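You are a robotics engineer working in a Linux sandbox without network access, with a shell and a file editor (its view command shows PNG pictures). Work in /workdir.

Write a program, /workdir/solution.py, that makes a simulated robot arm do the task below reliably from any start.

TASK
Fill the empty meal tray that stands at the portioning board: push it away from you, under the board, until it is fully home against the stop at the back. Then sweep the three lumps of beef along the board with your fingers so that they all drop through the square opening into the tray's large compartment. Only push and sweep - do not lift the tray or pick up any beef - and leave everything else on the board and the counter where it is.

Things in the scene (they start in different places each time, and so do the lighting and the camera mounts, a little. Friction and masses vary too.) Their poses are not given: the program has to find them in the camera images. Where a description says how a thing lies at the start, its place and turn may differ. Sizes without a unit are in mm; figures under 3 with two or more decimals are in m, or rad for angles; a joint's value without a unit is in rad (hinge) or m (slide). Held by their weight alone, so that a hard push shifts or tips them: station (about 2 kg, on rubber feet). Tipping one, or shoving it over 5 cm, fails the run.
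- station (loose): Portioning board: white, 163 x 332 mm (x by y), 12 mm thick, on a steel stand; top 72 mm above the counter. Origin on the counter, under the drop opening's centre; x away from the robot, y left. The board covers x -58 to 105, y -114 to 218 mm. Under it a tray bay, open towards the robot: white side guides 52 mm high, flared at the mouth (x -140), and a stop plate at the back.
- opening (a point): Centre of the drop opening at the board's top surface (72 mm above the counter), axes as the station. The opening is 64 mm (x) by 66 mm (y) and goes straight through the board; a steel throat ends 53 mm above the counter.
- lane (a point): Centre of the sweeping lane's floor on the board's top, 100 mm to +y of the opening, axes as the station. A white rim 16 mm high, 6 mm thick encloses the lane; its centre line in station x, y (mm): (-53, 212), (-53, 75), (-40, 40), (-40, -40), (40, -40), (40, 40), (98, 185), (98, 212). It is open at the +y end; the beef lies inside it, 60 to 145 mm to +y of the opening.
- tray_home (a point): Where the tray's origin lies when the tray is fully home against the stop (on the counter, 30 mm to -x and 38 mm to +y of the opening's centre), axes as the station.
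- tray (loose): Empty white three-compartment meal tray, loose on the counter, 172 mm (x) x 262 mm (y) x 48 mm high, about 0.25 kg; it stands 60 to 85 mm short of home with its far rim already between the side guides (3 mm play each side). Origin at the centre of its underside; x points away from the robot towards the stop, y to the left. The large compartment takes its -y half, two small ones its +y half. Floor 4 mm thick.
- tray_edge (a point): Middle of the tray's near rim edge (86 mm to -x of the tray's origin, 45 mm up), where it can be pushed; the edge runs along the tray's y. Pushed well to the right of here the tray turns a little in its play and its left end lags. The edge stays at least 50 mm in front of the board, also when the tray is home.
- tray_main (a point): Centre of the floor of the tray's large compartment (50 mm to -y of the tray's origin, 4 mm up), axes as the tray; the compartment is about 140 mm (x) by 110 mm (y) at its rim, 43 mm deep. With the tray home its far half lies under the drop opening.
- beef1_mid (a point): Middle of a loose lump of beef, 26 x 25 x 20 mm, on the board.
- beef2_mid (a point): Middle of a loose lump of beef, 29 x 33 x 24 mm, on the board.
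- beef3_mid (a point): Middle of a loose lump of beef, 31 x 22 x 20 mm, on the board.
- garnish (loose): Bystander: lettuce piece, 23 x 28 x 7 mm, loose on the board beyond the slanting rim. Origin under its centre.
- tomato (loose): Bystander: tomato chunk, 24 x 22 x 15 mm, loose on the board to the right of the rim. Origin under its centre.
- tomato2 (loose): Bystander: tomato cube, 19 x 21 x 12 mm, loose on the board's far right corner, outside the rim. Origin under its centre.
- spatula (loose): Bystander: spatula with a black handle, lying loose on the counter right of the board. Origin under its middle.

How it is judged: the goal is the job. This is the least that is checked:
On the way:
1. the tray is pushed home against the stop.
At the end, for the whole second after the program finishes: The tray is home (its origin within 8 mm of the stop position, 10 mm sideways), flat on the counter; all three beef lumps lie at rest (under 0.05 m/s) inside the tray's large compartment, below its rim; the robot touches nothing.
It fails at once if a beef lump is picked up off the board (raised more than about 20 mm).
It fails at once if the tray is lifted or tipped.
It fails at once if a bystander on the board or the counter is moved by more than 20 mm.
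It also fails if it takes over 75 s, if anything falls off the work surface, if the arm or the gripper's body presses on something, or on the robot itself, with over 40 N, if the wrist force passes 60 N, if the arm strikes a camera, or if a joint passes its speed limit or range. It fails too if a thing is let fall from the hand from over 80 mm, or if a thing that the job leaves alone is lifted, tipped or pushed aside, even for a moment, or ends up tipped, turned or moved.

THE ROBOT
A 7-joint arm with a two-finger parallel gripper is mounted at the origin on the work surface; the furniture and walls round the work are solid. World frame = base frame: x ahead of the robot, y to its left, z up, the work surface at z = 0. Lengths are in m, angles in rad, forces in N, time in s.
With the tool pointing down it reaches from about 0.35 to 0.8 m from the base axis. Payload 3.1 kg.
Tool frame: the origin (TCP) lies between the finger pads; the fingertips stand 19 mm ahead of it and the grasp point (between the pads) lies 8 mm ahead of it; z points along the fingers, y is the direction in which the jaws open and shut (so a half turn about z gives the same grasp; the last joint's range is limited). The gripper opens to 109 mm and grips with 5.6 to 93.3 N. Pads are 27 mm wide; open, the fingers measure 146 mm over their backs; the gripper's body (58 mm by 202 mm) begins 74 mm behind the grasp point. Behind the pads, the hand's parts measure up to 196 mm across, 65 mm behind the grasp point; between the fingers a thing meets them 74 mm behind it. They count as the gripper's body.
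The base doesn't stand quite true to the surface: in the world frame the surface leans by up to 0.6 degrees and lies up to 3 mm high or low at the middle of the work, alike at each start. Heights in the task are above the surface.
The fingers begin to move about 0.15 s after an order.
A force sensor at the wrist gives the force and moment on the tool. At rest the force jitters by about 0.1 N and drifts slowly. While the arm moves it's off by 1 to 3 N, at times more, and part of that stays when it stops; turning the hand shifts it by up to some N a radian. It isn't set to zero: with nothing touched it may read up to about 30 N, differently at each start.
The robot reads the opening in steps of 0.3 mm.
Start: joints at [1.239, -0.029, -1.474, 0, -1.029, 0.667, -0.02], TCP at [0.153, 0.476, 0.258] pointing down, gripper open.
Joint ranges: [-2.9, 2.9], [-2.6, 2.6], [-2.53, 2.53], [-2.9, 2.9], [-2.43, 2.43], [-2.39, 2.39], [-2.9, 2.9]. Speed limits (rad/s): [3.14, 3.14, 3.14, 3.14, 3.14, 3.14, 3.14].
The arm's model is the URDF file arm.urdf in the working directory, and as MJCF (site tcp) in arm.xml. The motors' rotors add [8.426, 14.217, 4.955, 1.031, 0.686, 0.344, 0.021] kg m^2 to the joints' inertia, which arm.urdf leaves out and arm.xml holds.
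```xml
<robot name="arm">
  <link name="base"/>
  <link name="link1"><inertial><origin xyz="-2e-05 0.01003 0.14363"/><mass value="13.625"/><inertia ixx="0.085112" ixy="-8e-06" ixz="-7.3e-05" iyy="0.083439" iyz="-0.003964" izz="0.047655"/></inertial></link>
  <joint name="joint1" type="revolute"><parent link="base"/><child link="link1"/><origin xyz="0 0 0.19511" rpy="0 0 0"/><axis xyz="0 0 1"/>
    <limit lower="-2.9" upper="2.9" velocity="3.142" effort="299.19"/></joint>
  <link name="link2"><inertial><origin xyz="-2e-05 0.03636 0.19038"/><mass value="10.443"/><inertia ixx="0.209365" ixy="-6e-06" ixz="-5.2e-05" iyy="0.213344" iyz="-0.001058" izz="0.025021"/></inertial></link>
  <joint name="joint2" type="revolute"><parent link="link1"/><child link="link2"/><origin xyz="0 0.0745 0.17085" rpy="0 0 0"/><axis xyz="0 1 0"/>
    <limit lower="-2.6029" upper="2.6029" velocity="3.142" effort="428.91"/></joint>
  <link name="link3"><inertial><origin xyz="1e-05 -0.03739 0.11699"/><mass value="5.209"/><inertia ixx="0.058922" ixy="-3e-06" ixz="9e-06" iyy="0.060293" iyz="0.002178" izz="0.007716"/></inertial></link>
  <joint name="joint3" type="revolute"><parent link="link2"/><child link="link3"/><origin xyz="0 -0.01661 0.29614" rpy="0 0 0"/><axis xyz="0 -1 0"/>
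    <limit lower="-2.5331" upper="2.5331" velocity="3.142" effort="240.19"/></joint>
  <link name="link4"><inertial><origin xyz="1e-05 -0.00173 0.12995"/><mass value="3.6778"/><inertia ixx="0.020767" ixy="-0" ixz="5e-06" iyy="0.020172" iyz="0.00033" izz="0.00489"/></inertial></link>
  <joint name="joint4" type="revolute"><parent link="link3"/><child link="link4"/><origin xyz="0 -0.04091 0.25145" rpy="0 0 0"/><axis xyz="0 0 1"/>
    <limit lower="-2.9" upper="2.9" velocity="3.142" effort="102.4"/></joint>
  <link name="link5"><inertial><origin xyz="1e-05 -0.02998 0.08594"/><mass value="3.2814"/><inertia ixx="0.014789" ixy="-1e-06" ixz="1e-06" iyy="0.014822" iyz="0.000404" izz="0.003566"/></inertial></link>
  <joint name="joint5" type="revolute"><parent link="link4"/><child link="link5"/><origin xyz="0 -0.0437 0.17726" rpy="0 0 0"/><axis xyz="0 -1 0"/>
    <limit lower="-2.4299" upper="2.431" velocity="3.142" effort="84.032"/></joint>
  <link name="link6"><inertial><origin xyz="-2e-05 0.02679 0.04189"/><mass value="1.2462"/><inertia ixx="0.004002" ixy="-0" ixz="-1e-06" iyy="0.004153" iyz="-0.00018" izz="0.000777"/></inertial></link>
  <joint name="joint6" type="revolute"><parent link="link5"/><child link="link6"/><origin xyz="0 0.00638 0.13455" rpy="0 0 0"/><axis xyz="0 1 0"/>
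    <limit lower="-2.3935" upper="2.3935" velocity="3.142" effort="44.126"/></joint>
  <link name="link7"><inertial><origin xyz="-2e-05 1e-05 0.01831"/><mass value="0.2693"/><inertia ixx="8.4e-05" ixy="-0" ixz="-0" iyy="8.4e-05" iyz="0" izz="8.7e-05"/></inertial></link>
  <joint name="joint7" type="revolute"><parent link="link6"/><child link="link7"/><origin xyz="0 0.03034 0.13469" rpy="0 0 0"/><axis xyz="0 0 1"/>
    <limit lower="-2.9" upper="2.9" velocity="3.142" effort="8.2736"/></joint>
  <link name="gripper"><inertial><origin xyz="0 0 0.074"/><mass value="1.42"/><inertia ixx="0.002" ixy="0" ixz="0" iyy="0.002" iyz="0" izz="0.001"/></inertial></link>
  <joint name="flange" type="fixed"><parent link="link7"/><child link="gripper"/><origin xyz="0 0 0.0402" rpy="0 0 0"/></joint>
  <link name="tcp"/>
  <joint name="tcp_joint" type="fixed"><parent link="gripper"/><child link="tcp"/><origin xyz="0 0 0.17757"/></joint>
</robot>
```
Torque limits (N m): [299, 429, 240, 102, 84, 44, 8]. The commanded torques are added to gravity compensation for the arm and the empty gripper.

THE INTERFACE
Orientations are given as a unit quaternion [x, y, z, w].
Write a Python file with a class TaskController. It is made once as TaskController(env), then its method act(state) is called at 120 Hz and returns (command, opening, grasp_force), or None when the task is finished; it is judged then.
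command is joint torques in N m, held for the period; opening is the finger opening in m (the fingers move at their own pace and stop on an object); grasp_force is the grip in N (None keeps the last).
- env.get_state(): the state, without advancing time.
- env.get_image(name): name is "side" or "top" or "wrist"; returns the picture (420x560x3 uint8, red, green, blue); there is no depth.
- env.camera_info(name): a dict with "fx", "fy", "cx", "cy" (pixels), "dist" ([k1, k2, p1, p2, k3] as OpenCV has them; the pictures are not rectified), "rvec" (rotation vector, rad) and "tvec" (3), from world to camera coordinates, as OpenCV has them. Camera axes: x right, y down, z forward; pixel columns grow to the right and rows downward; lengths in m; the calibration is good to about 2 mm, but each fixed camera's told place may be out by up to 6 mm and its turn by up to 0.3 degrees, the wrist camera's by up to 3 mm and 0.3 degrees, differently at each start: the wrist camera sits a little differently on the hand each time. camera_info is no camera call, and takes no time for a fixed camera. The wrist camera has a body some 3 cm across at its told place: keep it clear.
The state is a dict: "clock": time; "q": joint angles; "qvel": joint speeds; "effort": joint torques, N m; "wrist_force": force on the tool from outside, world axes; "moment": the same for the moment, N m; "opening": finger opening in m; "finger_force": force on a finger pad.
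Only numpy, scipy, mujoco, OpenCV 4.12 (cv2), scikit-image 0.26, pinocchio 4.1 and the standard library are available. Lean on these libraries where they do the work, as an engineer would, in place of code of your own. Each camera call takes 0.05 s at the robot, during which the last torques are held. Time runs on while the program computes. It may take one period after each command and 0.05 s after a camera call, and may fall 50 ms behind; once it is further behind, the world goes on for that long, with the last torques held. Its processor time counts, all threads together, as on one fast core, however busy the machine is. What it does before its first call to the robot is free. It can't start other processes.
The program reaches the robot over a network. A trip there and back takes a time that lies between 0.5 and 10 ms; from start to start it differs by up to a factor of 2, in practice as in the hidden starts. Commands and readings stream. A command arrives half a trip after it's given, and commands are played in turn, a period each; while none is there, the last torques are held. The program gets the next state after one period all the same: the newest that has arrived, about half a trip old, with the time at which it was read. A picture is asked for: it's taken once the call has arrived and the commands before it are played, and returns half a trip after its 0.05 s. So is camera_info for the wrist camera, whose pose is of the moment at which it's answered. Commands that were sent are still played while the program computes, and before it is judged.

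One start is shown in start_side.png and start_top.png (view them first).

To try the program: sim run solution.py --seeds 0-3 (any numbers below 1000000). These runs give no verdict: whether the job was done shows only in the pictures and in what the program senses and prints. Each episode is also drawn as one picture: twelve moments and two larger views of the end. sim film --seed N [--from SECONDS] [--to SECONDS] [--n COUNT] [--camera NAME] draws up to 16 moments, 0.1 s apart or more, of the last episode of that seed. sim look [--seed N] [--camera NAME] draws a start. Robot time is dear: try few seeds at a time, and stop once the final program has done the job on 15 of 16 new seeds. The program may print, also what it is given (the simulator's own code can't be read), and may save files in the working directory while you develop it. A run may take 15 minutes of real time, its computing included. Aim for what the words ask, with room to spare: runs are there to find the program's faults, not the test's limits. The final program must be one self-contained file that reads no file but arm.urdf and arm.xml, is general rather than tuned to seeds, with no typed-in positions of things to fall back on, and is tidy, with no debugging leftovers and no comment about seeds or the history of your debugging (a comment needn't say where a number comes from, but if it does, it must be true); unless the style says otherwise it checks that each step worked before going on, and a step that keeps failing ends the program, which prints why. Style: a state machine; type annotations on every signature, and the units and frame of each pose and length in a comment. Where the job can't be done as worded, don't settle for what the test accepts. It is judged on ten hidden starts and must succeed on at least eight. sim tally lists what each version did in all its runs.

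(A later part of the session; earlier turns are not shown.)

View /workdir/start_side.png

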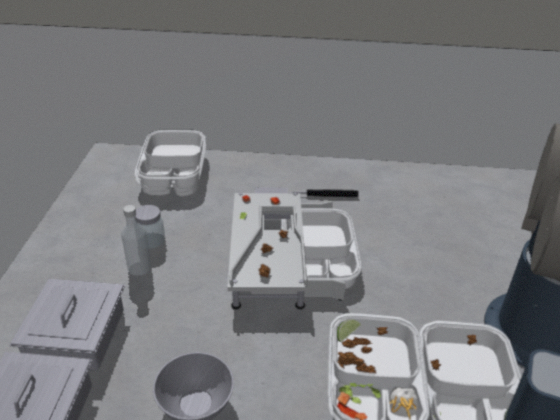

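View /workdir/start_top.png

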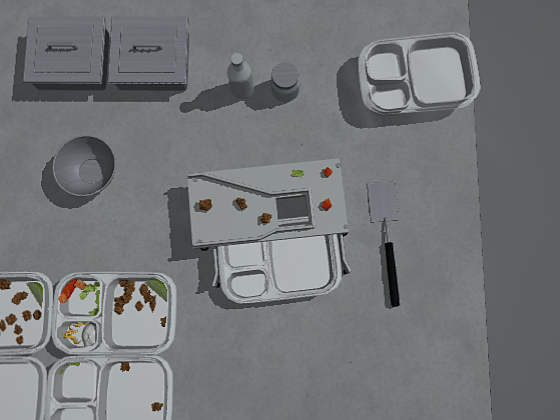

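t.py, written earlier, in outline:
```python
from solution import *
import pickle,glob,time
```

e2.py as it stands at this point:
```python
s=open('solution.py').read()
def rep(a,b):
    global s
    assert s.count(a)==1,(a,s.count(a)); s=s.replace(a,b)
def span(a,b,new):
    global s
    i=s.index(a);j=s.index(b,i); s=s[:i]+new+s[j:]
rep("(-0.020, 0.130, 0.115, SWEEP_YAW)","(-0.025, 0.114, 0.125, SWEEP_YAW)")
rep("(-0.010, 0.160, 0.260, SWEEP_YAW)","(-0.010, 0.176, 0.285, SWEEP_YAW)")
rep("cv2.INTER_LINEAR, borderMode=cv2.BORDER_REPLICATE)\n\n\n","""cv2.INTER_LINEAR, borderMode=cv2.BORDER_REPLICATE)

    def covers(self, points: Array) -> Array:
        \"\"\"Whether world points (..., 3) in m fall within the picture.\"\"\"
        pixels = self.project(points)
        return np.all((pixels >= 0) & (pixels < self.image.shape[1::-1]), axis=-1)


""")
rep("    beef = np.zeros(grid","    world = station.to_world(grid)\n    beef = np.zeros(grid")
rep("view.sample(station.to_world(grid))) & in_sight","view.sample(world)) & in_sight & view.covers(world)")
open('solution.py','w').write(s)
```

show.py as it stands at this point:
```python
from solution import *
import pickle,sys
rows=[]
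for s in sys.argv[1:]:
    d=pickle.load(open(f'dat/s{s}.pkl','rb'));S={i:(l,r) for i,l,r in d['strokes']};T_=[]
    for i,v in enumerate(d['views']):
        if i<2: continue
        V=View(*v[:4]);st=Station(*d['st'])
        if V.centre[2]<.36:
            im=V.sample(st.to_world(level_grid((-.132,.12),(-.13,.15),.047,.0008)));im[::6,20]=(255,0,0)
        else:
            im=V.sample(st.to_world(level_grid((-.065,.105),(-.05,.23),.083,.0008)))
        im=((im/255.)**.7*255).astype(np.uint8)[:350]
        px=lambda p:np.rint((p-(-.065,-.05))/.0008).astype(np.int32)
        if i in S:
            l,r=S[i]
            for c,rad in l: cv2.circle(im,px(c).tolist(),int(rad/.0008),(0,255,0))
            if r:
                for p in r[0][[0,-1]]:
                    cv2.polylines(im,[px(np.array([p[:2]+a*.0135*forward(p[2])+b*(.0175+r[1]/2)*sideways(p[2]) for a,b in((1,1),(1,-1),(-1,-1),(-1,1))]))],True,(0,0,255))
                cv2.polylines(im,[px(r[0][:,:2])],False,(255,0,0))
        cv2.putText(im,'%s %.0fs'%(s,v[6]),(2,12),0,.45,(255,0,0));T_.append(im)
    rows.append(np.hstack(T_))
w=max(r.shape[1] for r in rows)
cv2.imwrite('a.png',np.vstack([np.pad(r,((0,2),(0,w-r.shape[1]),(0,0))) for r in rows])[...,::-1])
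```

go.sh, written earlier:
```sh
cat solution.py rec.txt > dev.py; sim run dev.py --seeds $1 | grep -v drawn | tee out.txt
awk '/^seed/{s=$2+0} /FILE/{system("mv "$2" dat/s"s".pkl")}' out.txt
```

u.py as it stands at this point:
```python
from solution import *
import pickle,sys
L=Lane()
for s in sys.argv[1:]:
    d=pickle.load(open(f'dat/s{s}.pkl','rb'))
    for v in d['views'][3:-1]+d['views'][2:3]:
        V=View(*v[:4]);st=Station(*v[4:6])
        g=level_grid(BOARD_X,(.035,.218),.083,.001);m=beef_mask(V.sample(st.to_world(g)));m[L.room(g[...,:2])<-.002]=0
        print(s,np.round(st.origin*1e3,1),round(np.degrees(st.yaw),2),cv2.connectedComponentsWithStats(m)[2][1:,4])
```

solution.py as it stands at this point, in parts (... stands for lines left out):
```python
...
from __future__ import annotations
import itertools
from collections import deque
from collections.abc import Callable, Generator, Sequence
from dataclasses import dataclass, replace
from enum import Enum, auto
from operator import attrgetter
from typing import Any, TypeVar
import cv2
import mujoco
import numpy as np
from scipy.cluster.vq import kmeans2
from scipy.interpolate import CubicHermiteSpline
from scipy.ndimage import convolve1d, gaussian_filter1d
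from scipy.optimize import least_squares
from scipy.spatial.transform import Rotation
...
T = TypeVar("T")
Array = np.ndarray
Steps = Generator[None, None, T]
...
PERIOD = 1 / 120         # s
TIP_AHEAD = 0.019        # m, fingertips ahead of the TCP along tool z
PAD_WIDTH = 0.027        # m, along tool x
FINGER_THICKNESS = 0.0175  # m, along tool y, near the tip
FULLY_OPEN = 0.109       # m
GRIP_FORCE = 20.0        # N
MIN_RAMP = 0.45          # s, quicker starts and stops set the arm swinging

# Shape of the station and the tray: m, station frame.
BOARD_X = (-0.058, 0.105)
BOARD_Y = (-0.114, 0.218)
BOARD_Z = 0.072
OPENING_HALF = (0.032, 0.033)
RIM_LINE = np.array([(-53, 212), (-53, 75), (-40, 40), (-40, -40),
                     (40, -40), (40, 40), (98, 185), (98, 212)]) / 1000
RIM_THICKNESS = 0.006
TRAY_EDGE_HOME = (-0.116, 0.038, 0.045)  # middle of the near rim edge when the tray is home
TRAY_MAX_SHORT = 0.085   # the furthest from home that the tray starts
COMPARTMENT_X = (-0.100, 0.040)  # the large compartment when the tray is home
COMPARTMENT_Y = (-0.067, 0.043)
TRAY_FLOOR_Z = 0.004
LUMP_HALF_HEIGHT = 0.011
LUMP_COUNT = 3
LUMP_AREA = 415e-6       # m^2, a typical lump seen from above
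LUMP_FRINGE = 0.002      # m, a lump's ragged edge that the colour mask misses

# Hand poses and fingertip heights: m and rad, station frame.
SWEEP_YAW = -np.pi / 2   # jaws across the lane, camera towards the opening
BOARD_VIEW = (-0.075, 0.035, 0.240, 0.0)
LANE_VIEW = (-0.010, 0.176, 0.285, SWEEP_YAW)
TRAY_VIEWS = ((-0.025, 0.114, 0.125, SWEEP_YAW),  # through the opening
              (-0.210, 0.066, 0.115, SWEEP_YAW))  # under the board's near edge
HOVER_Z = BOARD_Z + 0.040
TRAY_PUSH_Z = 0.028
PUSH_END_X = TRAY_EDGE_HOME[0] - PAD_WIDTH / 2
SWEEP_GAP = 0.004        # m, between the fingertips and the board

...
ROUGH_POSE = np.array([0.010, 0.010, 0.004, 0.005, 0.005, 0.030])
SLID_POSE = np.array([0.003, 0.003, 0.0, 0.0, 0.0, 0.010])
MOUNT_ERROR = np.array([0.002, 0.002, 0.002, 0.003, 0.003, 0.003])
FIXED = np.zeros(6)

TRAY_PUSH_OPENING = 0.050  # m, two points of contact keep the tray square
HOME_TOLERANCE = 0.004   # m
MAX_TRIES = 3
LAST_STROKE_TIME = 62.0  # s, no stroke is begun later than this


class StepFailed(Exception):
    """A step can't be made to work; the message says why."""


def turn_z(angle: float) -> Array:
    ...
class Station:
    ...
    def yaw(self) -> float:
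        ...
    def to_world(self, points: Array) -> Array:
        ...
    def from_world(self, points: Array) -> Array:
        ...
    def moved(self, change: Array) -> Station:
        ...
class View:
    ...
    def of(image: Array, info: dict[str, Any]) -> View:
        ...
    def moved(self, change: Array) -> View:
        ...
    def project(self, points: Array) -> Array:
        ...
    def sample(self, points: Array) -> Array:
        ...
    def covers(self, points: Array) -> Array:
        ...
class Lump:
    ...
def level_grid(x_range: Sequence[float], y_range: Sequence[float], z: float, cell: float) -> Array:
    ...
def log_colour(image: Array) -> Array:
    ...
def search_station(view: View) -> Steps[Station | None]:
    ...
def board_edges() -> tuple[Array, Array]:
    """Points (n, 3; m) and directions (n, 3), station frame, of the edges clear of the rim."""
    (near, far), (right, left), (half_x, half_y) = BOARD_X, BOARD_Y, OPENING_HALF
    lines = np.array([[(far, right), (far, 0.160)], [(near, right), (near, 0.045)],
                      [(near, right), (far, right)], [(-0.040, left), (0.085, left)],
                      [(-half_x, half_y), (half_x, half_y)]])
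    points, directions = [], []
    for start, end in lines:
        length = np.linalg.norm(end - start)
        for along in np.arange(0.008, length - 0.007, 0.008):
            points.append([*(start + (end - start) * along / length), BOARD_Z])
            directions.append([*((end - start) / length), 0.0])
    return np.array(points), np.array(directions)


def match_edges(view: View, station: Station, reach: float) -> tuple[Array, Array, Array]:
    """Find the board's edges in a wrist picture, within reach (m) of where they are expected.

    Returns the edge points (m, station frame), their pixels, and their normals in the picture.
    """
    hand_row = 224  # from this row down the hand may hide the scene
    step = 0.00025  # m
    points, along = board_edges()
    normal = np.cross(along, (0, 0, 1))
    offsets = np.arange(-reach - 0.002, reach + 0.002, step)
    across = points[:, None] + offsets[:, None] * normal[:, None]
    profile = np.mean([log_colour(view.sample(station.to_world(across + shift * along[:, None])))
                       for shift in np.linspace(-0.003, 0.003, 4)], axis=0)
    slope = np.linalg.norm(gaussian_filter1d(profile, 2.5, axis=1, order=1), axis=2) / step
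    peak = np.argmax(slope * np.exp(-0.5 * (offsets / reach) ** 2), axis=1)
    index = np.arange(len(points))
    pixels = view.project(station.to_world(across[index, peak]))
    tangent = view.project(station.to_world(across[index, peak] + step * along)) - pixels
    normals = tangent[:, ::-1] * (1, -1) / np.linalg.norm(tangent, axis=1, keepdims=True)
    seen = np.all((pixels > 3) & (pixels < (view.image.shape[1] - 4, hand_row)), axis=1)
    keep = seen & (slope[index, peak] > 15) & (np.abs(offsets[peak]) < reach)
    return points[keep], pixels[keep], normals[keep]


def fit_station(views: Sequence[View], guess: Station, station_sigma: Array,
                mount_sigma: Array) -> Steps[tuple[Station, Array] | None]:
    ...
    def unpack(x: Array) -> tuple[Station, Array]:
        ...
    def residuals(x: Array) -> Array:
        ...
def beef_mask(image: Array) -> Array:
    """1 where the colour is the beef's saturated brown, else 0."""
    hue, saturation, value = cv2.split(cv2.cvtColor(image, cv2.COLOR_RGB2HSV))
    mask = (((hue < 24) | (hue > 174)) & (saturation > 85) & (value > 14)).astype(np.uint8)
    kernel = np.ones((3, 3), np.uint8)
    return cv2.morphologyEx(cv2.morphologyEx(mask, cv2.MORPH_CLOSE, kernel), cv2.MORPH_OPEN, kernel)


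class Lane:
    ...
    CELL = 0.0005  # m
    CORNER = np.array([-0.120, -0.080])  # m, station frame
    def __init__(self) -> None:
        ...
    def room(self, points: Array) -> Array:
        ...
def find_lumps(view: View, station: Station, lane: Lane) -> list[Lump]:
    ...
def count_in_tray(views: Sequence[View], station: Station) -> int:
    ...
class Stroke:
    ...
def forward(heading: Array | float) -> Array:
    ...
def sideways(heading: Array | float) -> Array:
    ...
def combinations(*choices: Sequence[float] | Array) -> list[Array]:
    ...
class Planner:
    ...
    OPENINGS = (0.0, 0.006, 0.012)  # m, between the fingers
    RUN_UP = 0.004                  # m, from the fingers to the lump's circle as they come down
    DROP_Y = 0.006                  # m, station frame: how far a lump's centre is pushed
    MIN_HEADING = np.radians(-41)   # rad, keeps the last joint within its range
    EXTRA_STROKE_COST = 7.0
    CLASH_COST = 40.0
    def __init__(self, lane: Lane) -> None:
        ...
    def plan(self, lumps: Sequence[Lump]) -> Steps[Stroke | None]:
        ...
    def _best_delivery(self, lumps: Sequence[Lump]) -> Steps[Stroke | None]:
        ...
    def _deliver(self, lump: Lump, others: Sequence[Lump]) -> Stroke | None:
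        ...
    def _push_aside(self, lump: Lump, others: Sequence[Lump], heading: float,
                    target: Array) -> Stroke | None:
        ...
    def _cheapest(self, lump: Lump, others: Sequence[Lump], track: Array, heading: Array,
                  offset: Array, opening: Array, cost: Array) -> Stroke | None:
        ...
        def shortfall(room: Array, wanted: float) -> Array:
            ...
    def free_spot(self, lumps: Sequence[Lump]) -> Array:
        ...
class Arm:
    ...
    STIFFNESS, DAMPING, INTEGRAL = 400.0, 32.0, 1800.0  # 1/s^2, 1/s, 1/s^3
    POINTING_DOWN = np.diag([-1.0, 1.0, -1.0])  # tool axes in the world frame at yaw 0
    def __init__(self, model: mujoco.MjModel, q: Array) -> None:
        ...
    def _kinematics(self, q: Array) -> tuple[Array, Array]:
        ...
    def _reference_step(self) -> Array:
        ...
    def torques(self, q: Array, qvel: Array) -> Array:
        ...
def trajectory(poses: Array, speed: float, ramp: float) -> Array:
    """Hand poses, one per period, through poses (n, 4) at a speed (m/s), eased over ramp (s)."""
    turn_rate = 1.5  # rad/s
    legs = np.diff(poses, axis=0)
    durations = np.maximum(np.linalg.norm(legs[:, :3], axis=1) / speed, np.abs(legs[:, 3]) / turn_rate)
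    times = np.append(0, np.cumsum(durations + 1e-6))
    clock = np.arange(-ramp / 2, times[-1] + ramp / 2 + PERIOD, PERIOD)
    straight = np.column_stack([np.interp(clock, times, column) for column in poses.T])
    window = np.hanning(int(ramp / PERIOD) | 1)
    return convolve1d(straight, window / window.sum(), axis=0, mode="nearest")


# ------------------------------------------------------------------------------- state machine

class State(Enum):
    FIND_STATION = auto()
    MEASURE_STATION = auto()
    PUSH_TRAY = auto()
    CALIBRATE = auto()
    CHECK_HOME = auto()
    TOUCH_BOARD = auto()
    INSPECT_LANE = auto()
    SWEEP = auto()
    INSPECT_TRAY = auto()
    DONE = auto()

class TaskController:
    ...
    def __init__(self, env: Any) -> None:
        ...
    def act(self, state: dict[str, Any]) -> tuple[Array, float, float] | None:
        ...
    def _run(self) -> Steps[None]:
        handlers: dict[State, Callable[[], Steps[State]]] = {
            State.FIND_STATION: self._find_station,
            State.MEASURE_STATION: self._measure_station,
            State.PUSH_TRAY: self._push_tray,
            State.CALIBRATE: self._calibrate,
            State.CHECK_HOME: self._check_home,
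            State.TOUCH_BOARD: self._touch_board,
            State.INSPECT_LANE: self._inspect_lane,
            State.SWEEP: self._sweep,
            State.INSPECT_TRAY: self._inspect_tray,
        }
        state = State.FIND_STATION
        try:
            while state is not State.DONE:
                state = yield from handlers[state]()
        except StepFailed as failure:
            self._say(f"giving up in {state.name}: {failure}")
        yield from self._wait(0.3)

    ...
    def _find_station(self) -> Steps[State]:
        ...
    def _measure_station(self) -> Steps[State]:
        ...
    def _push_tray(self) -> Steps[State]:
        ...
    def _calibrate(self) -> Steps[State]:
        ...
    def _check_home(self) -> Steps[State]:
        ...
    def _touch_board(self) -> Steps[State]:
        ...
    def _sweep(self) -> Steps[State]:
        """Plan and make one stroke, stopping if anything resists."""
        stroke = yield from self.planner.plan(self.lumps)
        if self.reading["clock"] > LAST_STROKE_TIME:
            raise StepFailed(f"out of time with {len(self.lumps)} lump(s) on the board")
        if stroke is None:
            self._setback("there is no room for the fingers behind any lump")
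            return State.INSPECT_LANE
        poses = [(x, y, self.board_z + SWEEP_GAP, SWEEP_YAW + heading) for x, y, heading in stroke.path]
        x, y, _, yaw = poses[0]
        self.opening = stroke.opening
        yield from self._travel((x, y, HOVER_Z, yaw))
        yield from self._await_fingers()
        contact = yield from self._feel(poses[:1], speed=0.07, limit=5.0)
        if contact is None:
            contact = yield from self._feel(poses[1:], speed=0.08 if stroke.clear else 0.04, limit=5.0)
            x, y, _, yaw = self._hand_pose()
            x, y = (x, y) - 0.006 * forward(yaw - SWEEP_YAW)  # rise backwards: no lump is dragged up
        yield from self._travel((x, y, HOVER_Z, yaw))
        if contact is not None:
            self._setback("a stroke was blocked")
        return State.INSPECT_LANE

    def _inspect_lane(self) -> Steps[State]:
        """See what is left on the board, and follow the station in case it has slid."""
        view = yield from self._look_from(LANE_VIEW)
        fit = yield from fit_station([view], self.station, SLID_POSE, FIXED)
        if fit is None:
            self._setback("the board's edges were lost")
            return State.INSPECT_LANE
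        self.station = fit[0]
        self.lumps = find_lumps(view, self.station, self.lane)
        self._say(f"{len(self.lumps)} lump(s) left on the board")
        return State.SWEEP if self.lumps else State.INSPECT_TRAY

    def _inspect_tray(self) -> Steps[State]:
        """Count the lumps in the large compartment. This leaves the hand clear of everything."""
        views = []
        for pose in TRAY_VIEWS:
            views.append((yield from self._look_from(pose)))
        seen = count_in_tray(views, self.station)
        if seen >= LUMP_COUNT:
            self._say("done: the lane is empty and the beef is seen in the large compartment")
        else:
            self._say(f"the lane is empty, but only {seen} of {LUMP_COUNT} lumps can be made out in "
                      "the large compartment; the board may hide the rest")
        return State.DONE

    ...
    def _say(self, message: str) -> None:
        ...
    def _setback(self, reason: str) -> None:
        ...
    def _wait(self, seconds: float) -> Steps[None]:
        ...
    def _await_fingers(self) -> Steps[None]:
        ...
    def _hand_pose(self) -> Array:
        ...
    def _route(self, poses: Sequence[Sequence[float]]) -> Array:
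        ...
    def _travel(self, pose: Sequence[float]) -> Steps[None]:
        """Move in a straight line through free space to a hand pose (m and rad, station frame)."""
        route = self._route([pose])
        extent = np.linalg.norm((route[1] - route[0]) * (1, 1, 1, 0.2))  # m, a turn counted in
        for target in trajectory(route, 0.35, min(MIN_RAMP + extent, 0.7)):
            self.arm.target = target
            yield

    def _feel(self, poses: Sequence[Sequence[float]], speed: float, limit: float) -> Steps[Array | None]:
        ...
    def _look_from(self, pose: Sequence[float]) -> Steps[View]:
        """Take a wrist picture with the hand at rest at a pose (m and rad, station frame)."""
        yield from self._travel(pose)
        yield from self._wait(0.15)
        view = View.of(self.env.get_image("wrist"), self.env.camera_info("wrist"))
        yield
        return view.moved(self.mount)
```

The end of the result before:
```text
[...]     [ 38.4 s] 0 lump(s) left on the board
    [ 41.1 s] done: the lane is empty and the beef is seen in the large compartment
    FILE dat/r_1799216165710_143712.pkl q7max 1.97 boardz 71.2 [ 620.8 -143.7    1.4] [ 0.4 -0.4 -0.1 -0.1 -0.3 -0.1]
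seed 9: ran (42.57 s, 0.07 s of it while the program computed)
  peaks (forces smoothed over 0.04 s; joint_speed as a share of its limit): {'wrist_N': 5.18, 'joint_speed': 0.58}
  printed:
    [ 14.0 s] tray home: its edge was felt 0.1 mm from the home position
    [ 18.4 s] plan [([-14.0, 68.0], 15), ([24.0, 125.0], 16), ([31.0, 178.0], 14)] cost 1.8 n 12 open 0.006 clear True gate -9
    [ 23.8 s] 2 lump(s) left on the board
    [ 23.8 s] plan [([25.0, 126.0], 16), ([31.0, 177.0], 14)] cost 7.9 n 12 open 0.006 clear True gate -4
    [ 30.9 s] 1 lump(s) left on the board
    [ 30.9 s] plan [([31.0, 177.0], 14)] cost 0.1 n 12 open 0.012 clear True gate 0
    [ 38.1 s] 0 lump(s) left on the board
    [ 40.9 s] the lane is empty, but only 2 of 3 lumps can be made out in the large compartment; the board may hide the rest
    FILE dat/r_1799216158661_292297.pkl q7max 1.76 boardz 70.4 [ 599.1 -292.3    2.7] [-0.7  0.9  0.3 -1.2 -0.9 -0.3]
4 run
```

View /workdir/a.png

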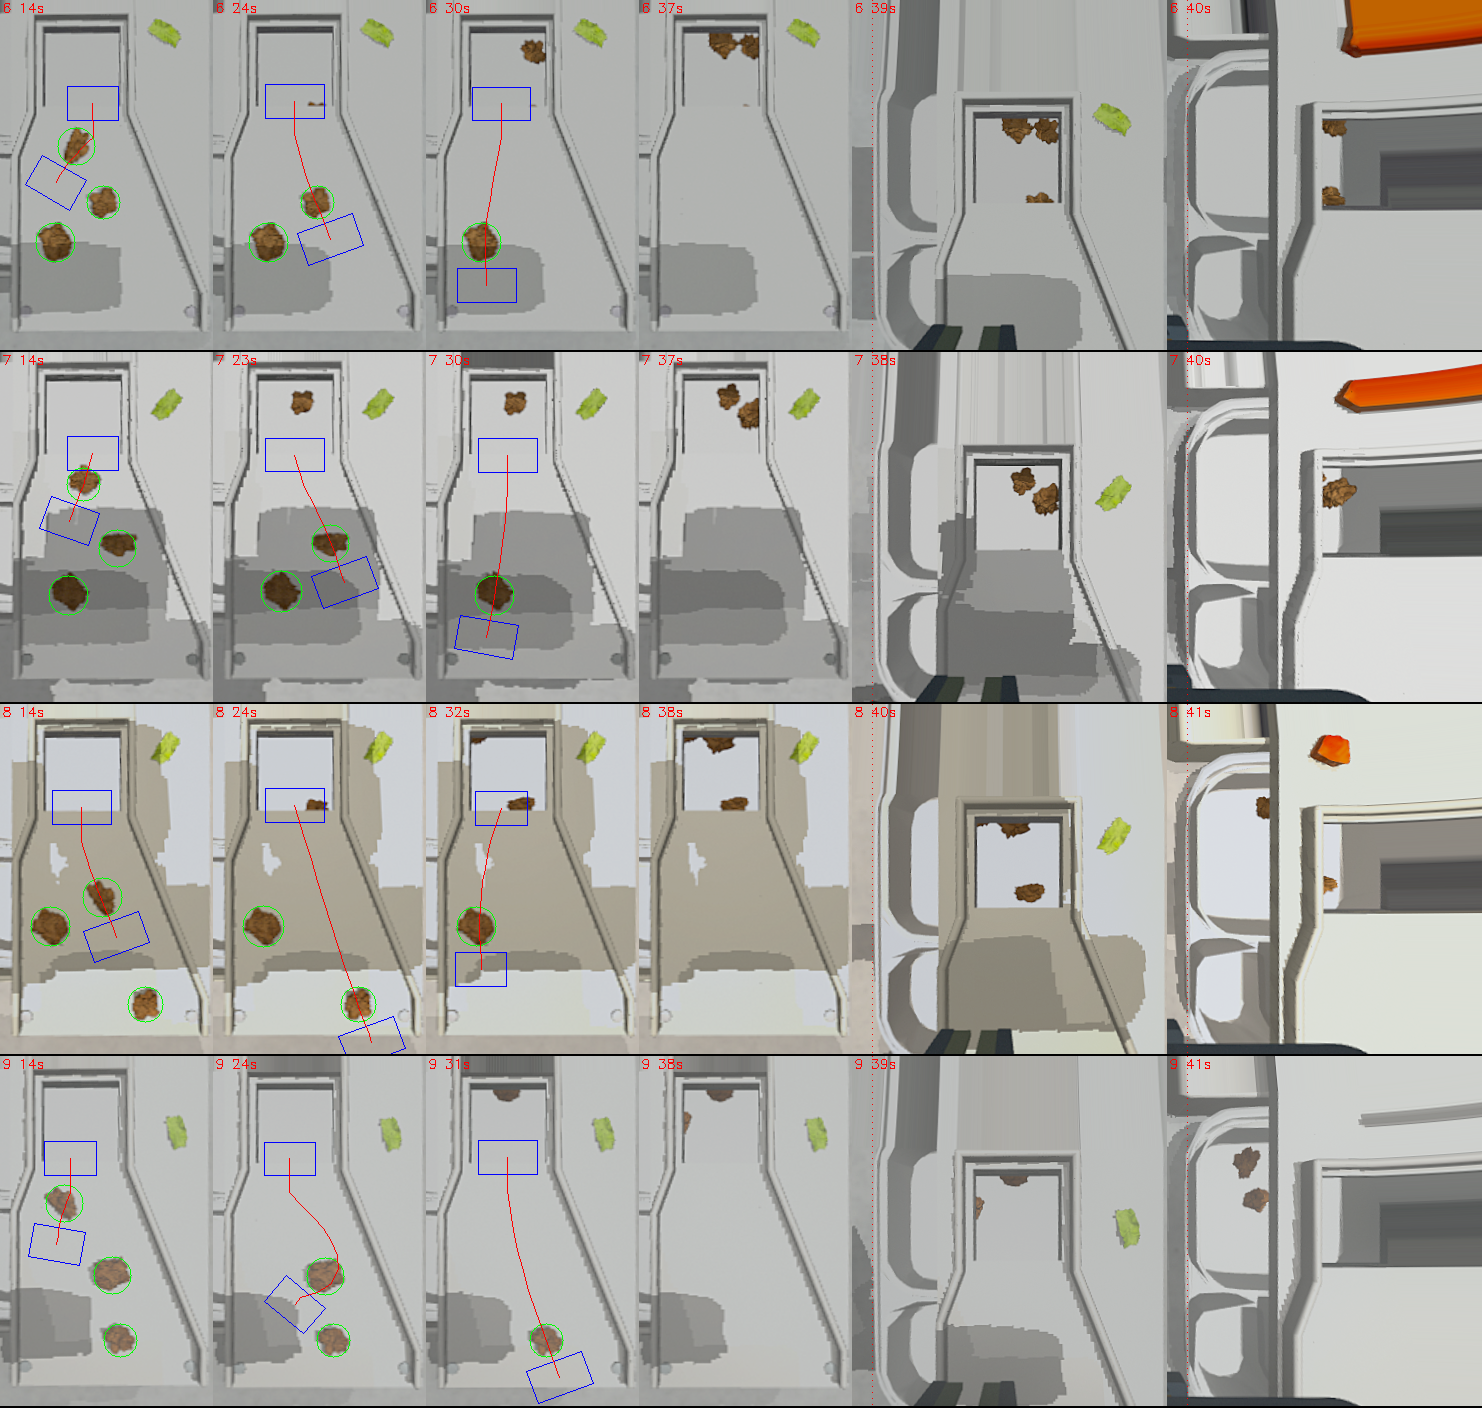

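```bash
cd /workdir; cat > u.py <<'E'
from solution import *
from t import run
import pickle,sys
np.set_printoptions(precision=2,suppress=True,linewidth=200)
L=Lane();R=[]
for s in sys.argv[1:]:
    d=pickle.load(open(f'dat/s{s}.pkl','rb'));st=Station(*d['st'])
    V=View(*d['views'][2][:4]);g=level_grid(BOARD_X,(.035,.218),.083,.001);im=V.sample(st.to_world(g))
    dist=np.min([np.linalg.norm(g[...,:2]-c,axis=2) for c,r in d['strokes'][0][1]],0)
    h=cv2.cvtColor(im,cv2.COLOR_RGB2HSV);l=np.log(im+8.);a=dist<.007;b=(dist>.022)&(L.room(g[...,:2])>-.002)
    print(s,*[(n,np.quantile(f[a],[.05,.5]),np.quantile(f[b],[.5,.995])) for n,f in (('S',h[...,1]),('rg',l[...,0]-l[...,1]),('rb',l[...,0]-l[...,2]))])
    if s in '579':
      T_=[]
      for v in d['views'][1:4]:
        V=View(*v[:4]);im=V.image[:300].copy()
        for p in match_edges(V,st,.008)[1]: im[round(p[1]),round(p[0])]=(255,0,0)
        T_.append(im[:260,100:480] if not T_ else im[:260,170:400])
      R.append(np.hstack(T_))
cv2.imwrite('b.png',cv2.resize(np.vstack(R),None,fx=2,fy=2,interpolation=0)[...,::-1])
E
python u.py 2 3 4 5 6 7 8 9 | sed 's/array//g'
```

View /workdir/b.png

```text
2 ('S', ([176., 186.]), ([12., 20.])) ('rg', ([0.37, 0.41]), ([-0.02,  0.  ])) ('rb', ([0.97, 1.1 ]), ([0.03, 0.05]))
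3 ('S', ([170., 179.]), ([21., 30.])) ('rg', ([0.34, 0.38]), ([-0.02,  0.01])) ('rb', ([0.88, 0.97]), ([0.06, 0.07]))
4 ('S', ([102., 124.]), ([10.  , 30.22])) ('rg', ([0.23, 0.28]), ([0.  , 0.02])) ('rb', ([0.44, 0.57]), ([0.04, 0.06]))
5 ('S', ([180.2, 190. ]), ([22.5, 57. ])) ('rg', ([0.38, 0.42]), ([0.04, 0.06])) ('rb', ([1.01, 1.13]), ([0.08, 0.12]))
6 ('S', ([179., 188.]), ([ 5., 12.])) ('rg', ([0.37, 0.41]), ([-0.01,  0.  ])) ('rb', ([1.02, 1.12]), ([0.01, 0.03]))
7 ('S', ([138.45, 191.  ]), ([ 6., 11.])) ('rg', ([0.32, 0.41]), ([0.  , 0.01])) ('rb', ([0.67, 1.07]), ([0.02, 0.04]))
8 ('S', ([187.95, 197.  ]), ([43., 54.])) ('rg', ([0.43, 0.46]), ([0.04, 0.06])) ('rb', ([1.11, 1.21]), ([0.18, 0.22]))
9 ('S', ([ 83.9, 109. ]), ([ 4., 13.])) ('rg', ([0.19, 0.26]), ([-0.01,  0.02])) ('rb', ([0.36, 0.5 ]), ([0.  , 0.05]))
```

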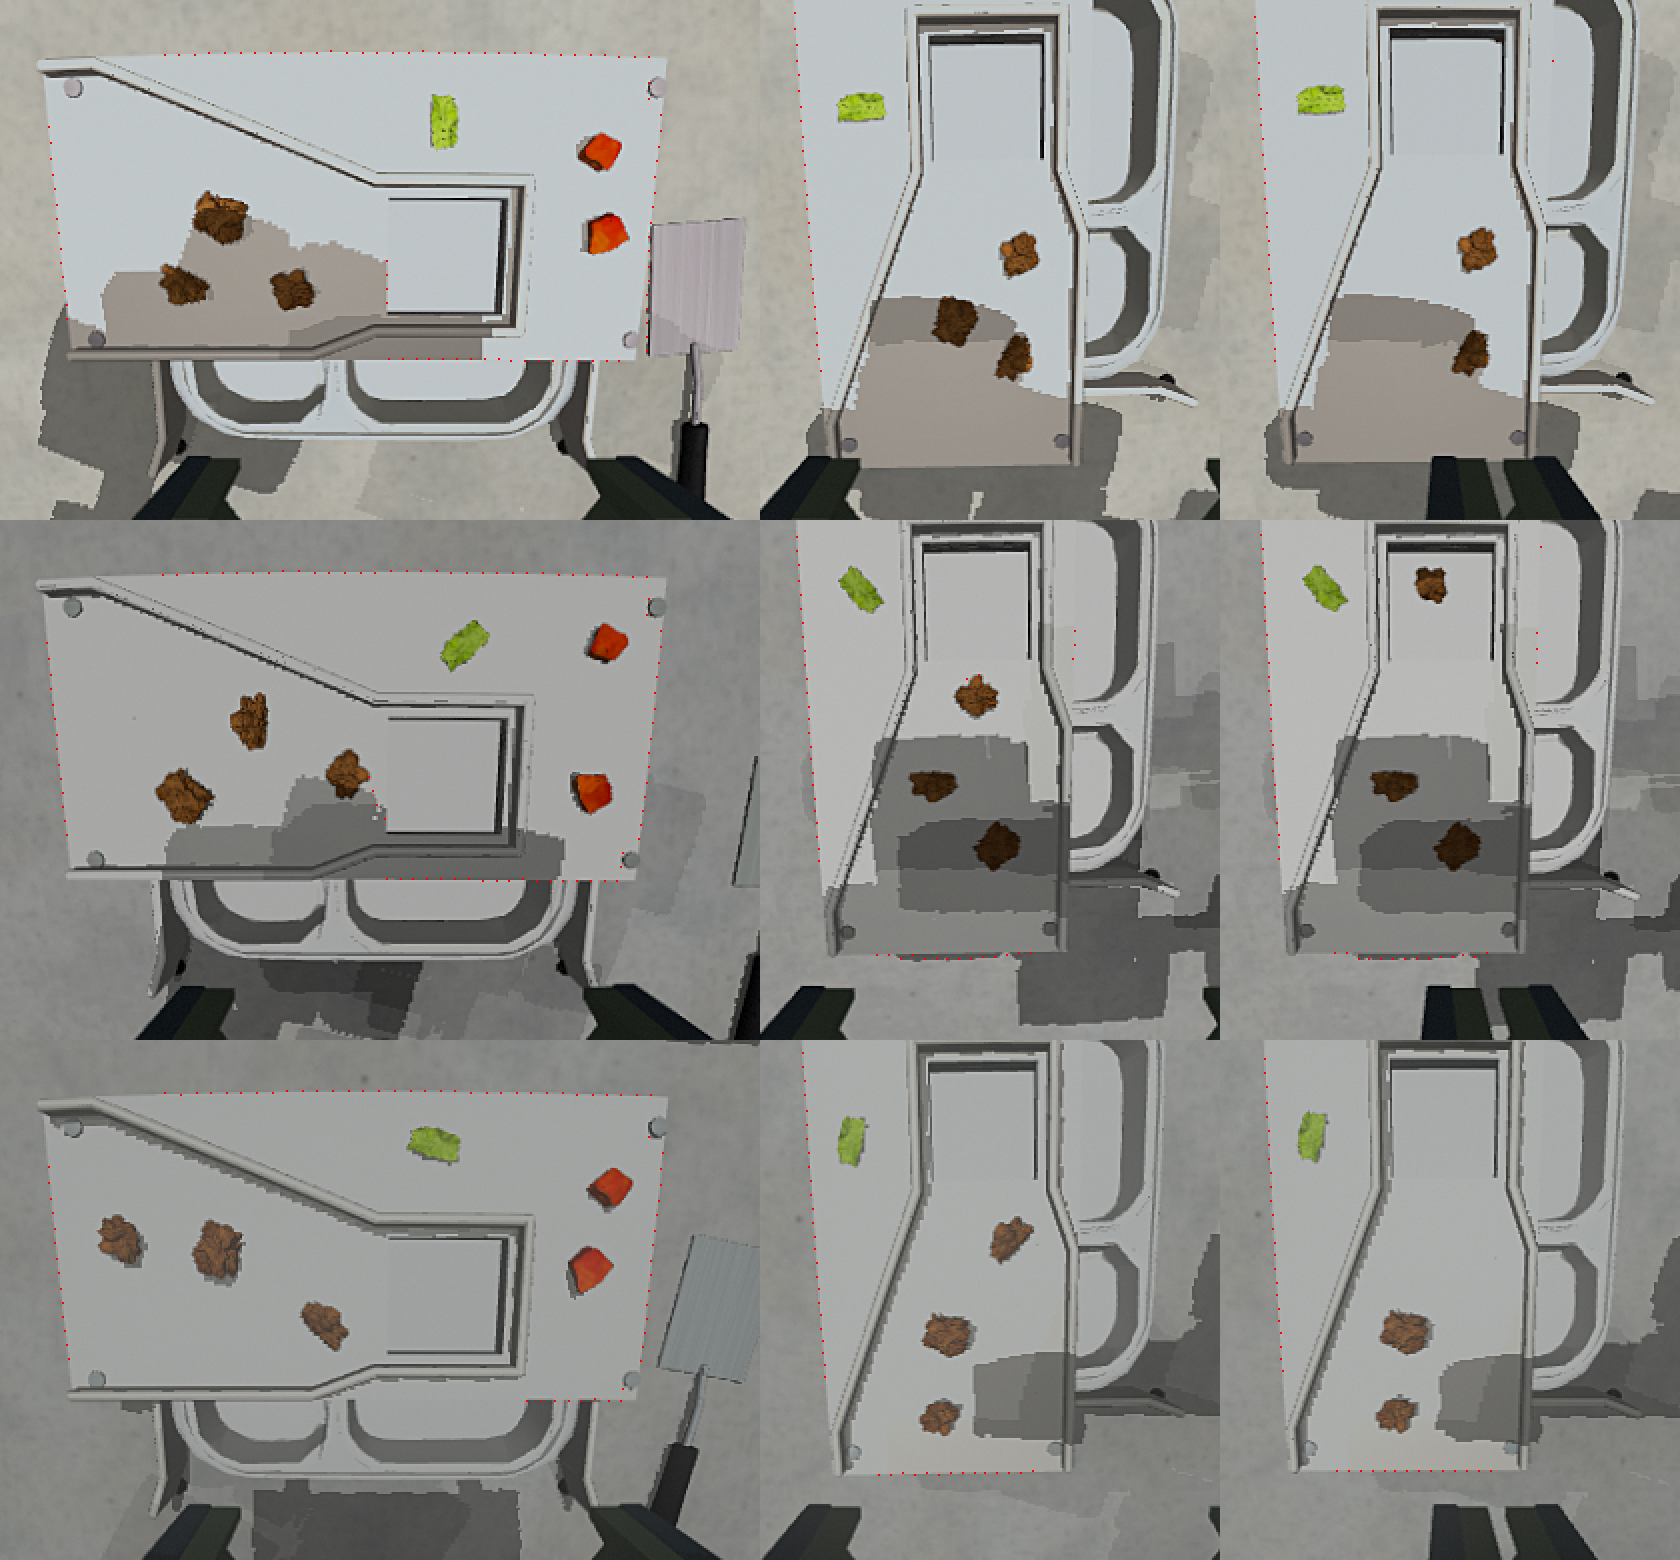

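```bash
cd /workdir; cp edh.py e2.py; cat >> e2.py <<'E'
span("    lines = np.array([[(far","def match_edges",'''    lines = [  # start, end, height, spacing of the points
        ((far, right), (far, 0.160), BOARD_Z, 0.008),
        ((near, right), (near, 0.045), BOARD_Z, 0.008),
        ((near, right), (far, right), BOARD_Z, 0.008),
        ((-0.040, left), (0.085, left), BOARD_Z, 0.008),
        ((-half_x, half_y), (half_x, half_y), BOARD_Z, 0.008),
        ((-half_x, -half_y), (half_x, -half_y), THROAT_Z, 0.004)]
    points, directions = [], []
    for start, end, z, spacing in lines:
        span = np.subtract(end, start)
        length = np.linalg.norm(span)
        for along in np.arange(0.008, length - 0.007, spacing):
            points.append([*(start + span * along / length), z])
            directions.append([*(span / length), 0.0])
    return np.array(points), np.array(directions)


''')
rep("OPENING_HALF = (0.032, 0.033)\n","OPENING_HALF = (0.032, 0.033)\nTHROAT_Z = 0.053\n")
span('''    """1 where the colour''',"    kernel = np.ones",'''    """1 where the colour is clearly redder than the picture's white background, else 0."""
    red, green, blue = cv2.split(np.log(image.astype(np.float32) + 8))
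    over_green, over_blue = (ratio - np.median(ratio) for ratio in (red - green, red - blue))
    mask = ((over_green > 0.12) & (over_blue > 0.15)).astype(np.uint8)
''')
span("TRAY_VIEWS =","HOVER_Z",'''TRAY_VIEWS = ((-0.020, 0.055, 0.125, SWEEP_YAW),  # through the opening, towards +y
              (-0.210, 0.066, 0.115, SWEEP_YAW),  # under the board's near edge
              (-0.078, 0.115, 0.125, 0.0))        # through the opening, towards -y
''')
rep("LAST_STROKE_TIME = 62.0  # s, no stroke is begun later than this\n","LAST_STROKE_TIME = 66.0  # s, no stroke is begun later than this\nLAST_LOOK_TIME = 71.0    # s, no move to a viewpoint is begun later than this\n")
rep("    INSPECT_LANE = auto()\n    SWEEP = auto()\n","    SWEEP = auto()\n    RECHECK_STATION = auto()\n    INSPECT_LANE = auto()\n")
rep("""            State.INSPECT_LANE: self._inspect_lane,
            State.SWEEP: self._sweep,
""","""            State.SWEEP: self._sweep,
            State.RECHECK_STATION: self._recheck_station,
            State.INSPECT_LANE: self._inspect_lane,
""")
span('''            self._setback("a stroke was blocked")''',"        self.lumps = find_lumps(view, self",'''            self._setback("a stroke was blocked")
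            return State.RECHECK_STATION
        return State.INSPECT_LANE

    def _recheck_station(self) -> Steps[State]:
        """Measure the station again, in case a blocked stroke has made it slide."""
        view = yield from self._look_from(BOARD_VIEW)
        fit = yield from fit_station([view], self.station, SLID_POSE, FIXED)
        if fit is None:
            self._setback("the board's edges were lost")
            return State.RECHECK_STATION
        self.station = fit[0]
        return State.INSPECT_LANE

    def _inspect_lane(self) -> Steps[State]:
        """See what is left on the board."""
        view = yield from self._look_from(LANE_VIEW)
''')
span("        if seen >= LUMP_COUNT","        return State.DONE",'''        if seen < LUMP_COUNT:
            self._setback("not all the lumps can be made out in the large compartment")
            return State.INSPECT_LANE
        self._say("done: the lane is empty and the beef is seen in the large compartment")
''')
rep('''station frame)."""
        yield from self._travel(pose)''','''station frame)."""
        if self.reading["clock"] > LAST_LOOK_TIME:
            raise StepFailed("no time is left for another look")
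        yield from self._travel(pose)''')
rep("        seen = count_in_tray(views, self.station)\n        if seen <","        if count_in_tray(views, self.station) <")
open('solution.py','w').write(s)
E
python e2.py; cat > u.py <<'E'
from solution import *
from t import run
import pickle,sys
np.set_printoptions(precision=1,suppress=True,linewidth=200)
L=Lane()
for s in sys.argv[1:]:
    d=pickle.load(open(f'dat/s{s}.pkl','rb'));st0=Station(*d['views'][1][4:6]);Vs=[View(*v[:4]) for v in d['views'][1:3]]
    st,m=run(fit_station(Vs,st0,ROUGH_POSE,MOUNT_ERROR));o=[]
    pre=[run(fit_station([View(*v[:4])],st0.moved(np.array([.006,-.006,0,0,0,.01])),ROUGH_POSE,FIXED))[0].origin for v in d['views'][:2]]
    for V in Vs:
        V=V.moved(m);P,px,n=match_edges(V,st,.003);r=((V.project(st.to_world(P))-px)*n).sum(1)
        o+=[np.median(r[k]) if k.any() else np.nan for k in (P[:,2]<.06,P[:,1]>.21)]
    g=level_grid(BOARD_X,(.035,.218),.083,.001);k=beef_mask(V.sample(st.to_world(g)));k[L.room(g[...,:2])<-.002]=0
    print(s,(pre[1]-pre[0])*1e3,(st.origin-d['views'][3][4])*1e3,m*1e3,np.array(o),cv2.connectedComponentsWithStats(k)[2][1:,4],np.array([l.radius*1e3 for l in find_lumps(V,st,L)]))
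E
python u.py 2 3 4 5 6 7 8 9
```

```text
2 [ 0.1 -0.1  0.2] [-0.1 -0.1  0.1] [-0.3 -1.2 -0.3  0.4 -1.2 -0.3] [0.  0.  0.2 nan] [393 564 378] [16.2 16.8 14.7]
3 [ 0.  -0.1 -0. ] [-0.3 -0.3  0.1] [ 0.5  0.2  0.1 -0.9  0.7  0.2] [0.2 0.  0.2 nan] [370 363 555] [14.2 15.7 16.8]
4 [-0.1 -0.1  0. ] [-0.3 -0.3  0.1] [ 0.6  0.4  0.1 -1.1  0.7  0.2] [0.2 0.  0.2 nan] [524 365 384] [16.3 16.4 13.9]
5 [-0.1  0.1 -0.1] [-1.3 -1.2  0.1] [-0.4  2.1  0.5 -2.  -0.3 -0.2] [ 0.  0.  0. nan] [367 554 388] [14.3 16.5 15.9]
6 [-0.2 -0.1 -0.1] [-0.1 -0.2  0.1] [-0.1 -0.1 -0.  -0.2  0.2  0.1] [ 0.   0.   0.2 -0.2] [366 374 555] [16.3 14.1 17. ]
7 [-0.  0. -0.] [-0.1 -0.2  0.1] [ 0.9 -0.3 -0.1 -0.   0.5  0.2] [ 0.   0.   0.  -0.1] [366 374 555] [14.  15.9 16.9]
8 [ 0.1 -0.   0. ] [-0.1 -0.2  0.2] [ 0.3 -0.4 -0.1 -0.5  0.1  0.1] [0.2 0.  0.2 0. ] [376 551 367] [16.3 16.7 14.5]
9 [ 0.1 -0.   0. ] [-0.  -0.1  0.1] [-0.7  0.9  0.3 -1.2 -0.7 -0.3] [0. 0. 0. 0.] [354 540 371] [16.2 16.5 14.5]
```

```bash
cd /workdir; sed -i 's/LUMP_AREA = 415e-6/LUMP_AREA = 435e-6/; s/LAST_STROKE_TIME = 66.0/LAST_STROKE_TIME = 65.0/' solution.py; rm -f a.png; sh go.sh 7,9; python show.py 7 9
cat > u.py <<'E'
from solution import *
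import pickle,glob
D=[pickle.load(open(f,'rb')) for f in sorted(glob.glob('dat/q_*'))]
def tri(obs):
    A=np.zeros((3,3));b=np.zeros(3)
    for v,p in obs:
        V=View.of(*v[1:3]);i=V.info;u=cv2.undistortPoints(np.array([[p]],float),np.array([[i['fx'],0,i['cx']],[0,i['fy'],i['cy']],[0,0,1]]),i['dist'])[0,0]
        d=V.axes@[*u,1];d/=np.linalg.norm(d);M=np.eye(3)-np.outer(d,d);A+=M;b+=M@V.centre
    return np.linalg.solve(A,b)
V=D[0]['views'];print('jar',tri([(V[2],(533,146)),(V[3],(50,149))]))
im=np.hstack([V[0][1][:260,150:400],V[5][1][100:360,30:280]]);cv2.imwrite('b.png',cv2.resize(im,None,fx=2,fy=2)[...,::-1])
E
python u.py
```

View /workdir/a.png

View /workdir/b.png

```text
seed 7: ran (42.75 s, 0.07 s of it while the program computed)
  peaks (forces smoothed over 0.04 s; joint_speed as a share of its limit): {'wrist_N': 5.46, 'joint_speed': 0.57}
  printed:
    [ 13.9 s] tray home: its edge was felt 0.1 mm from the home position
    [ 18.4 s] plan [([1.0, 56.0], 14), ([29.0, 107.0], 16), ([-11.0, 145.0], 16)] cost 1.9 n 12 open 0.006 clear True gate 9
    [ 23.4 s] 2 lump(s) left on the board
    [ 23.5 s] plan [([29.0, 107.0], 16), ([-11.0, 145.0], 16)] cost 0.2 n 12 open 0.012 clear True gate 0
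    [ 29.7 s] 1 lump(s) left on the board
    [ 29.7 s] plan [([-11.0, 145.0], 17)] cost 0.0 n 12 open 0.012 clear True gate 0
    [ 36.3 s] 0 lump(s) left on the board
    [ 41.1 s] done: the lane is empty and the beef is seen in the large compartment
    FILE dat/r_1799216584893_197294.pkl q7max 1.88 boardz 70.9 [ 618.1 -197.3    1.8] [ 0.8 -0.3 -0.1 -0.   0.7  0.2]
seed 9: ran (43.91 s, 0.07 s of it while the program computed)
  peaks (forces smoothed over 0.04 s; joint_speed as a share of its limit): {'wrist_N': 5.18, 'joint_speed': 0.58}
  printed:
    [ 14.0 s] tray home: its edge was felt 0.1 mm from the home position
    [ 18.4 s] plan [([-14.0, 68.0], 16), ([24.0, 125.0], 16), ([31.0, 178.0], 14)] cost 1.8 n 12 open 0.006 clear True gate -9
    [ 23.6 s] 2 lump(s) left on the board
    [ 23.6 s] plan [([24.0, 125.0], 17), ([31.0, 177.0], 14)] cost 8.1 n 12 open 0.006 clear True gate 5
    [ 30.3 s] 1 lump(s) left on the board
    [ 30.4 s] plan [([31.0, 178.0], 14)] cost 0.1 n 12 open 0.012 clear True gate 0
    [ 37.4 s] 0 lump(s) left on the board
    [ 42.2 s] done: the lane is empty and the beef is seen in the large compartment
    FILE dat/r_1799216585956_292245.pkl q7max 1.71 boardz 70.3 [ 599.  -292.2    2.7] [-0.7  0.9  0.3 -1.2 -0.7 -0.3]
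2 run
jar [ 0.885158   -0.23772086  0.06470122]
```

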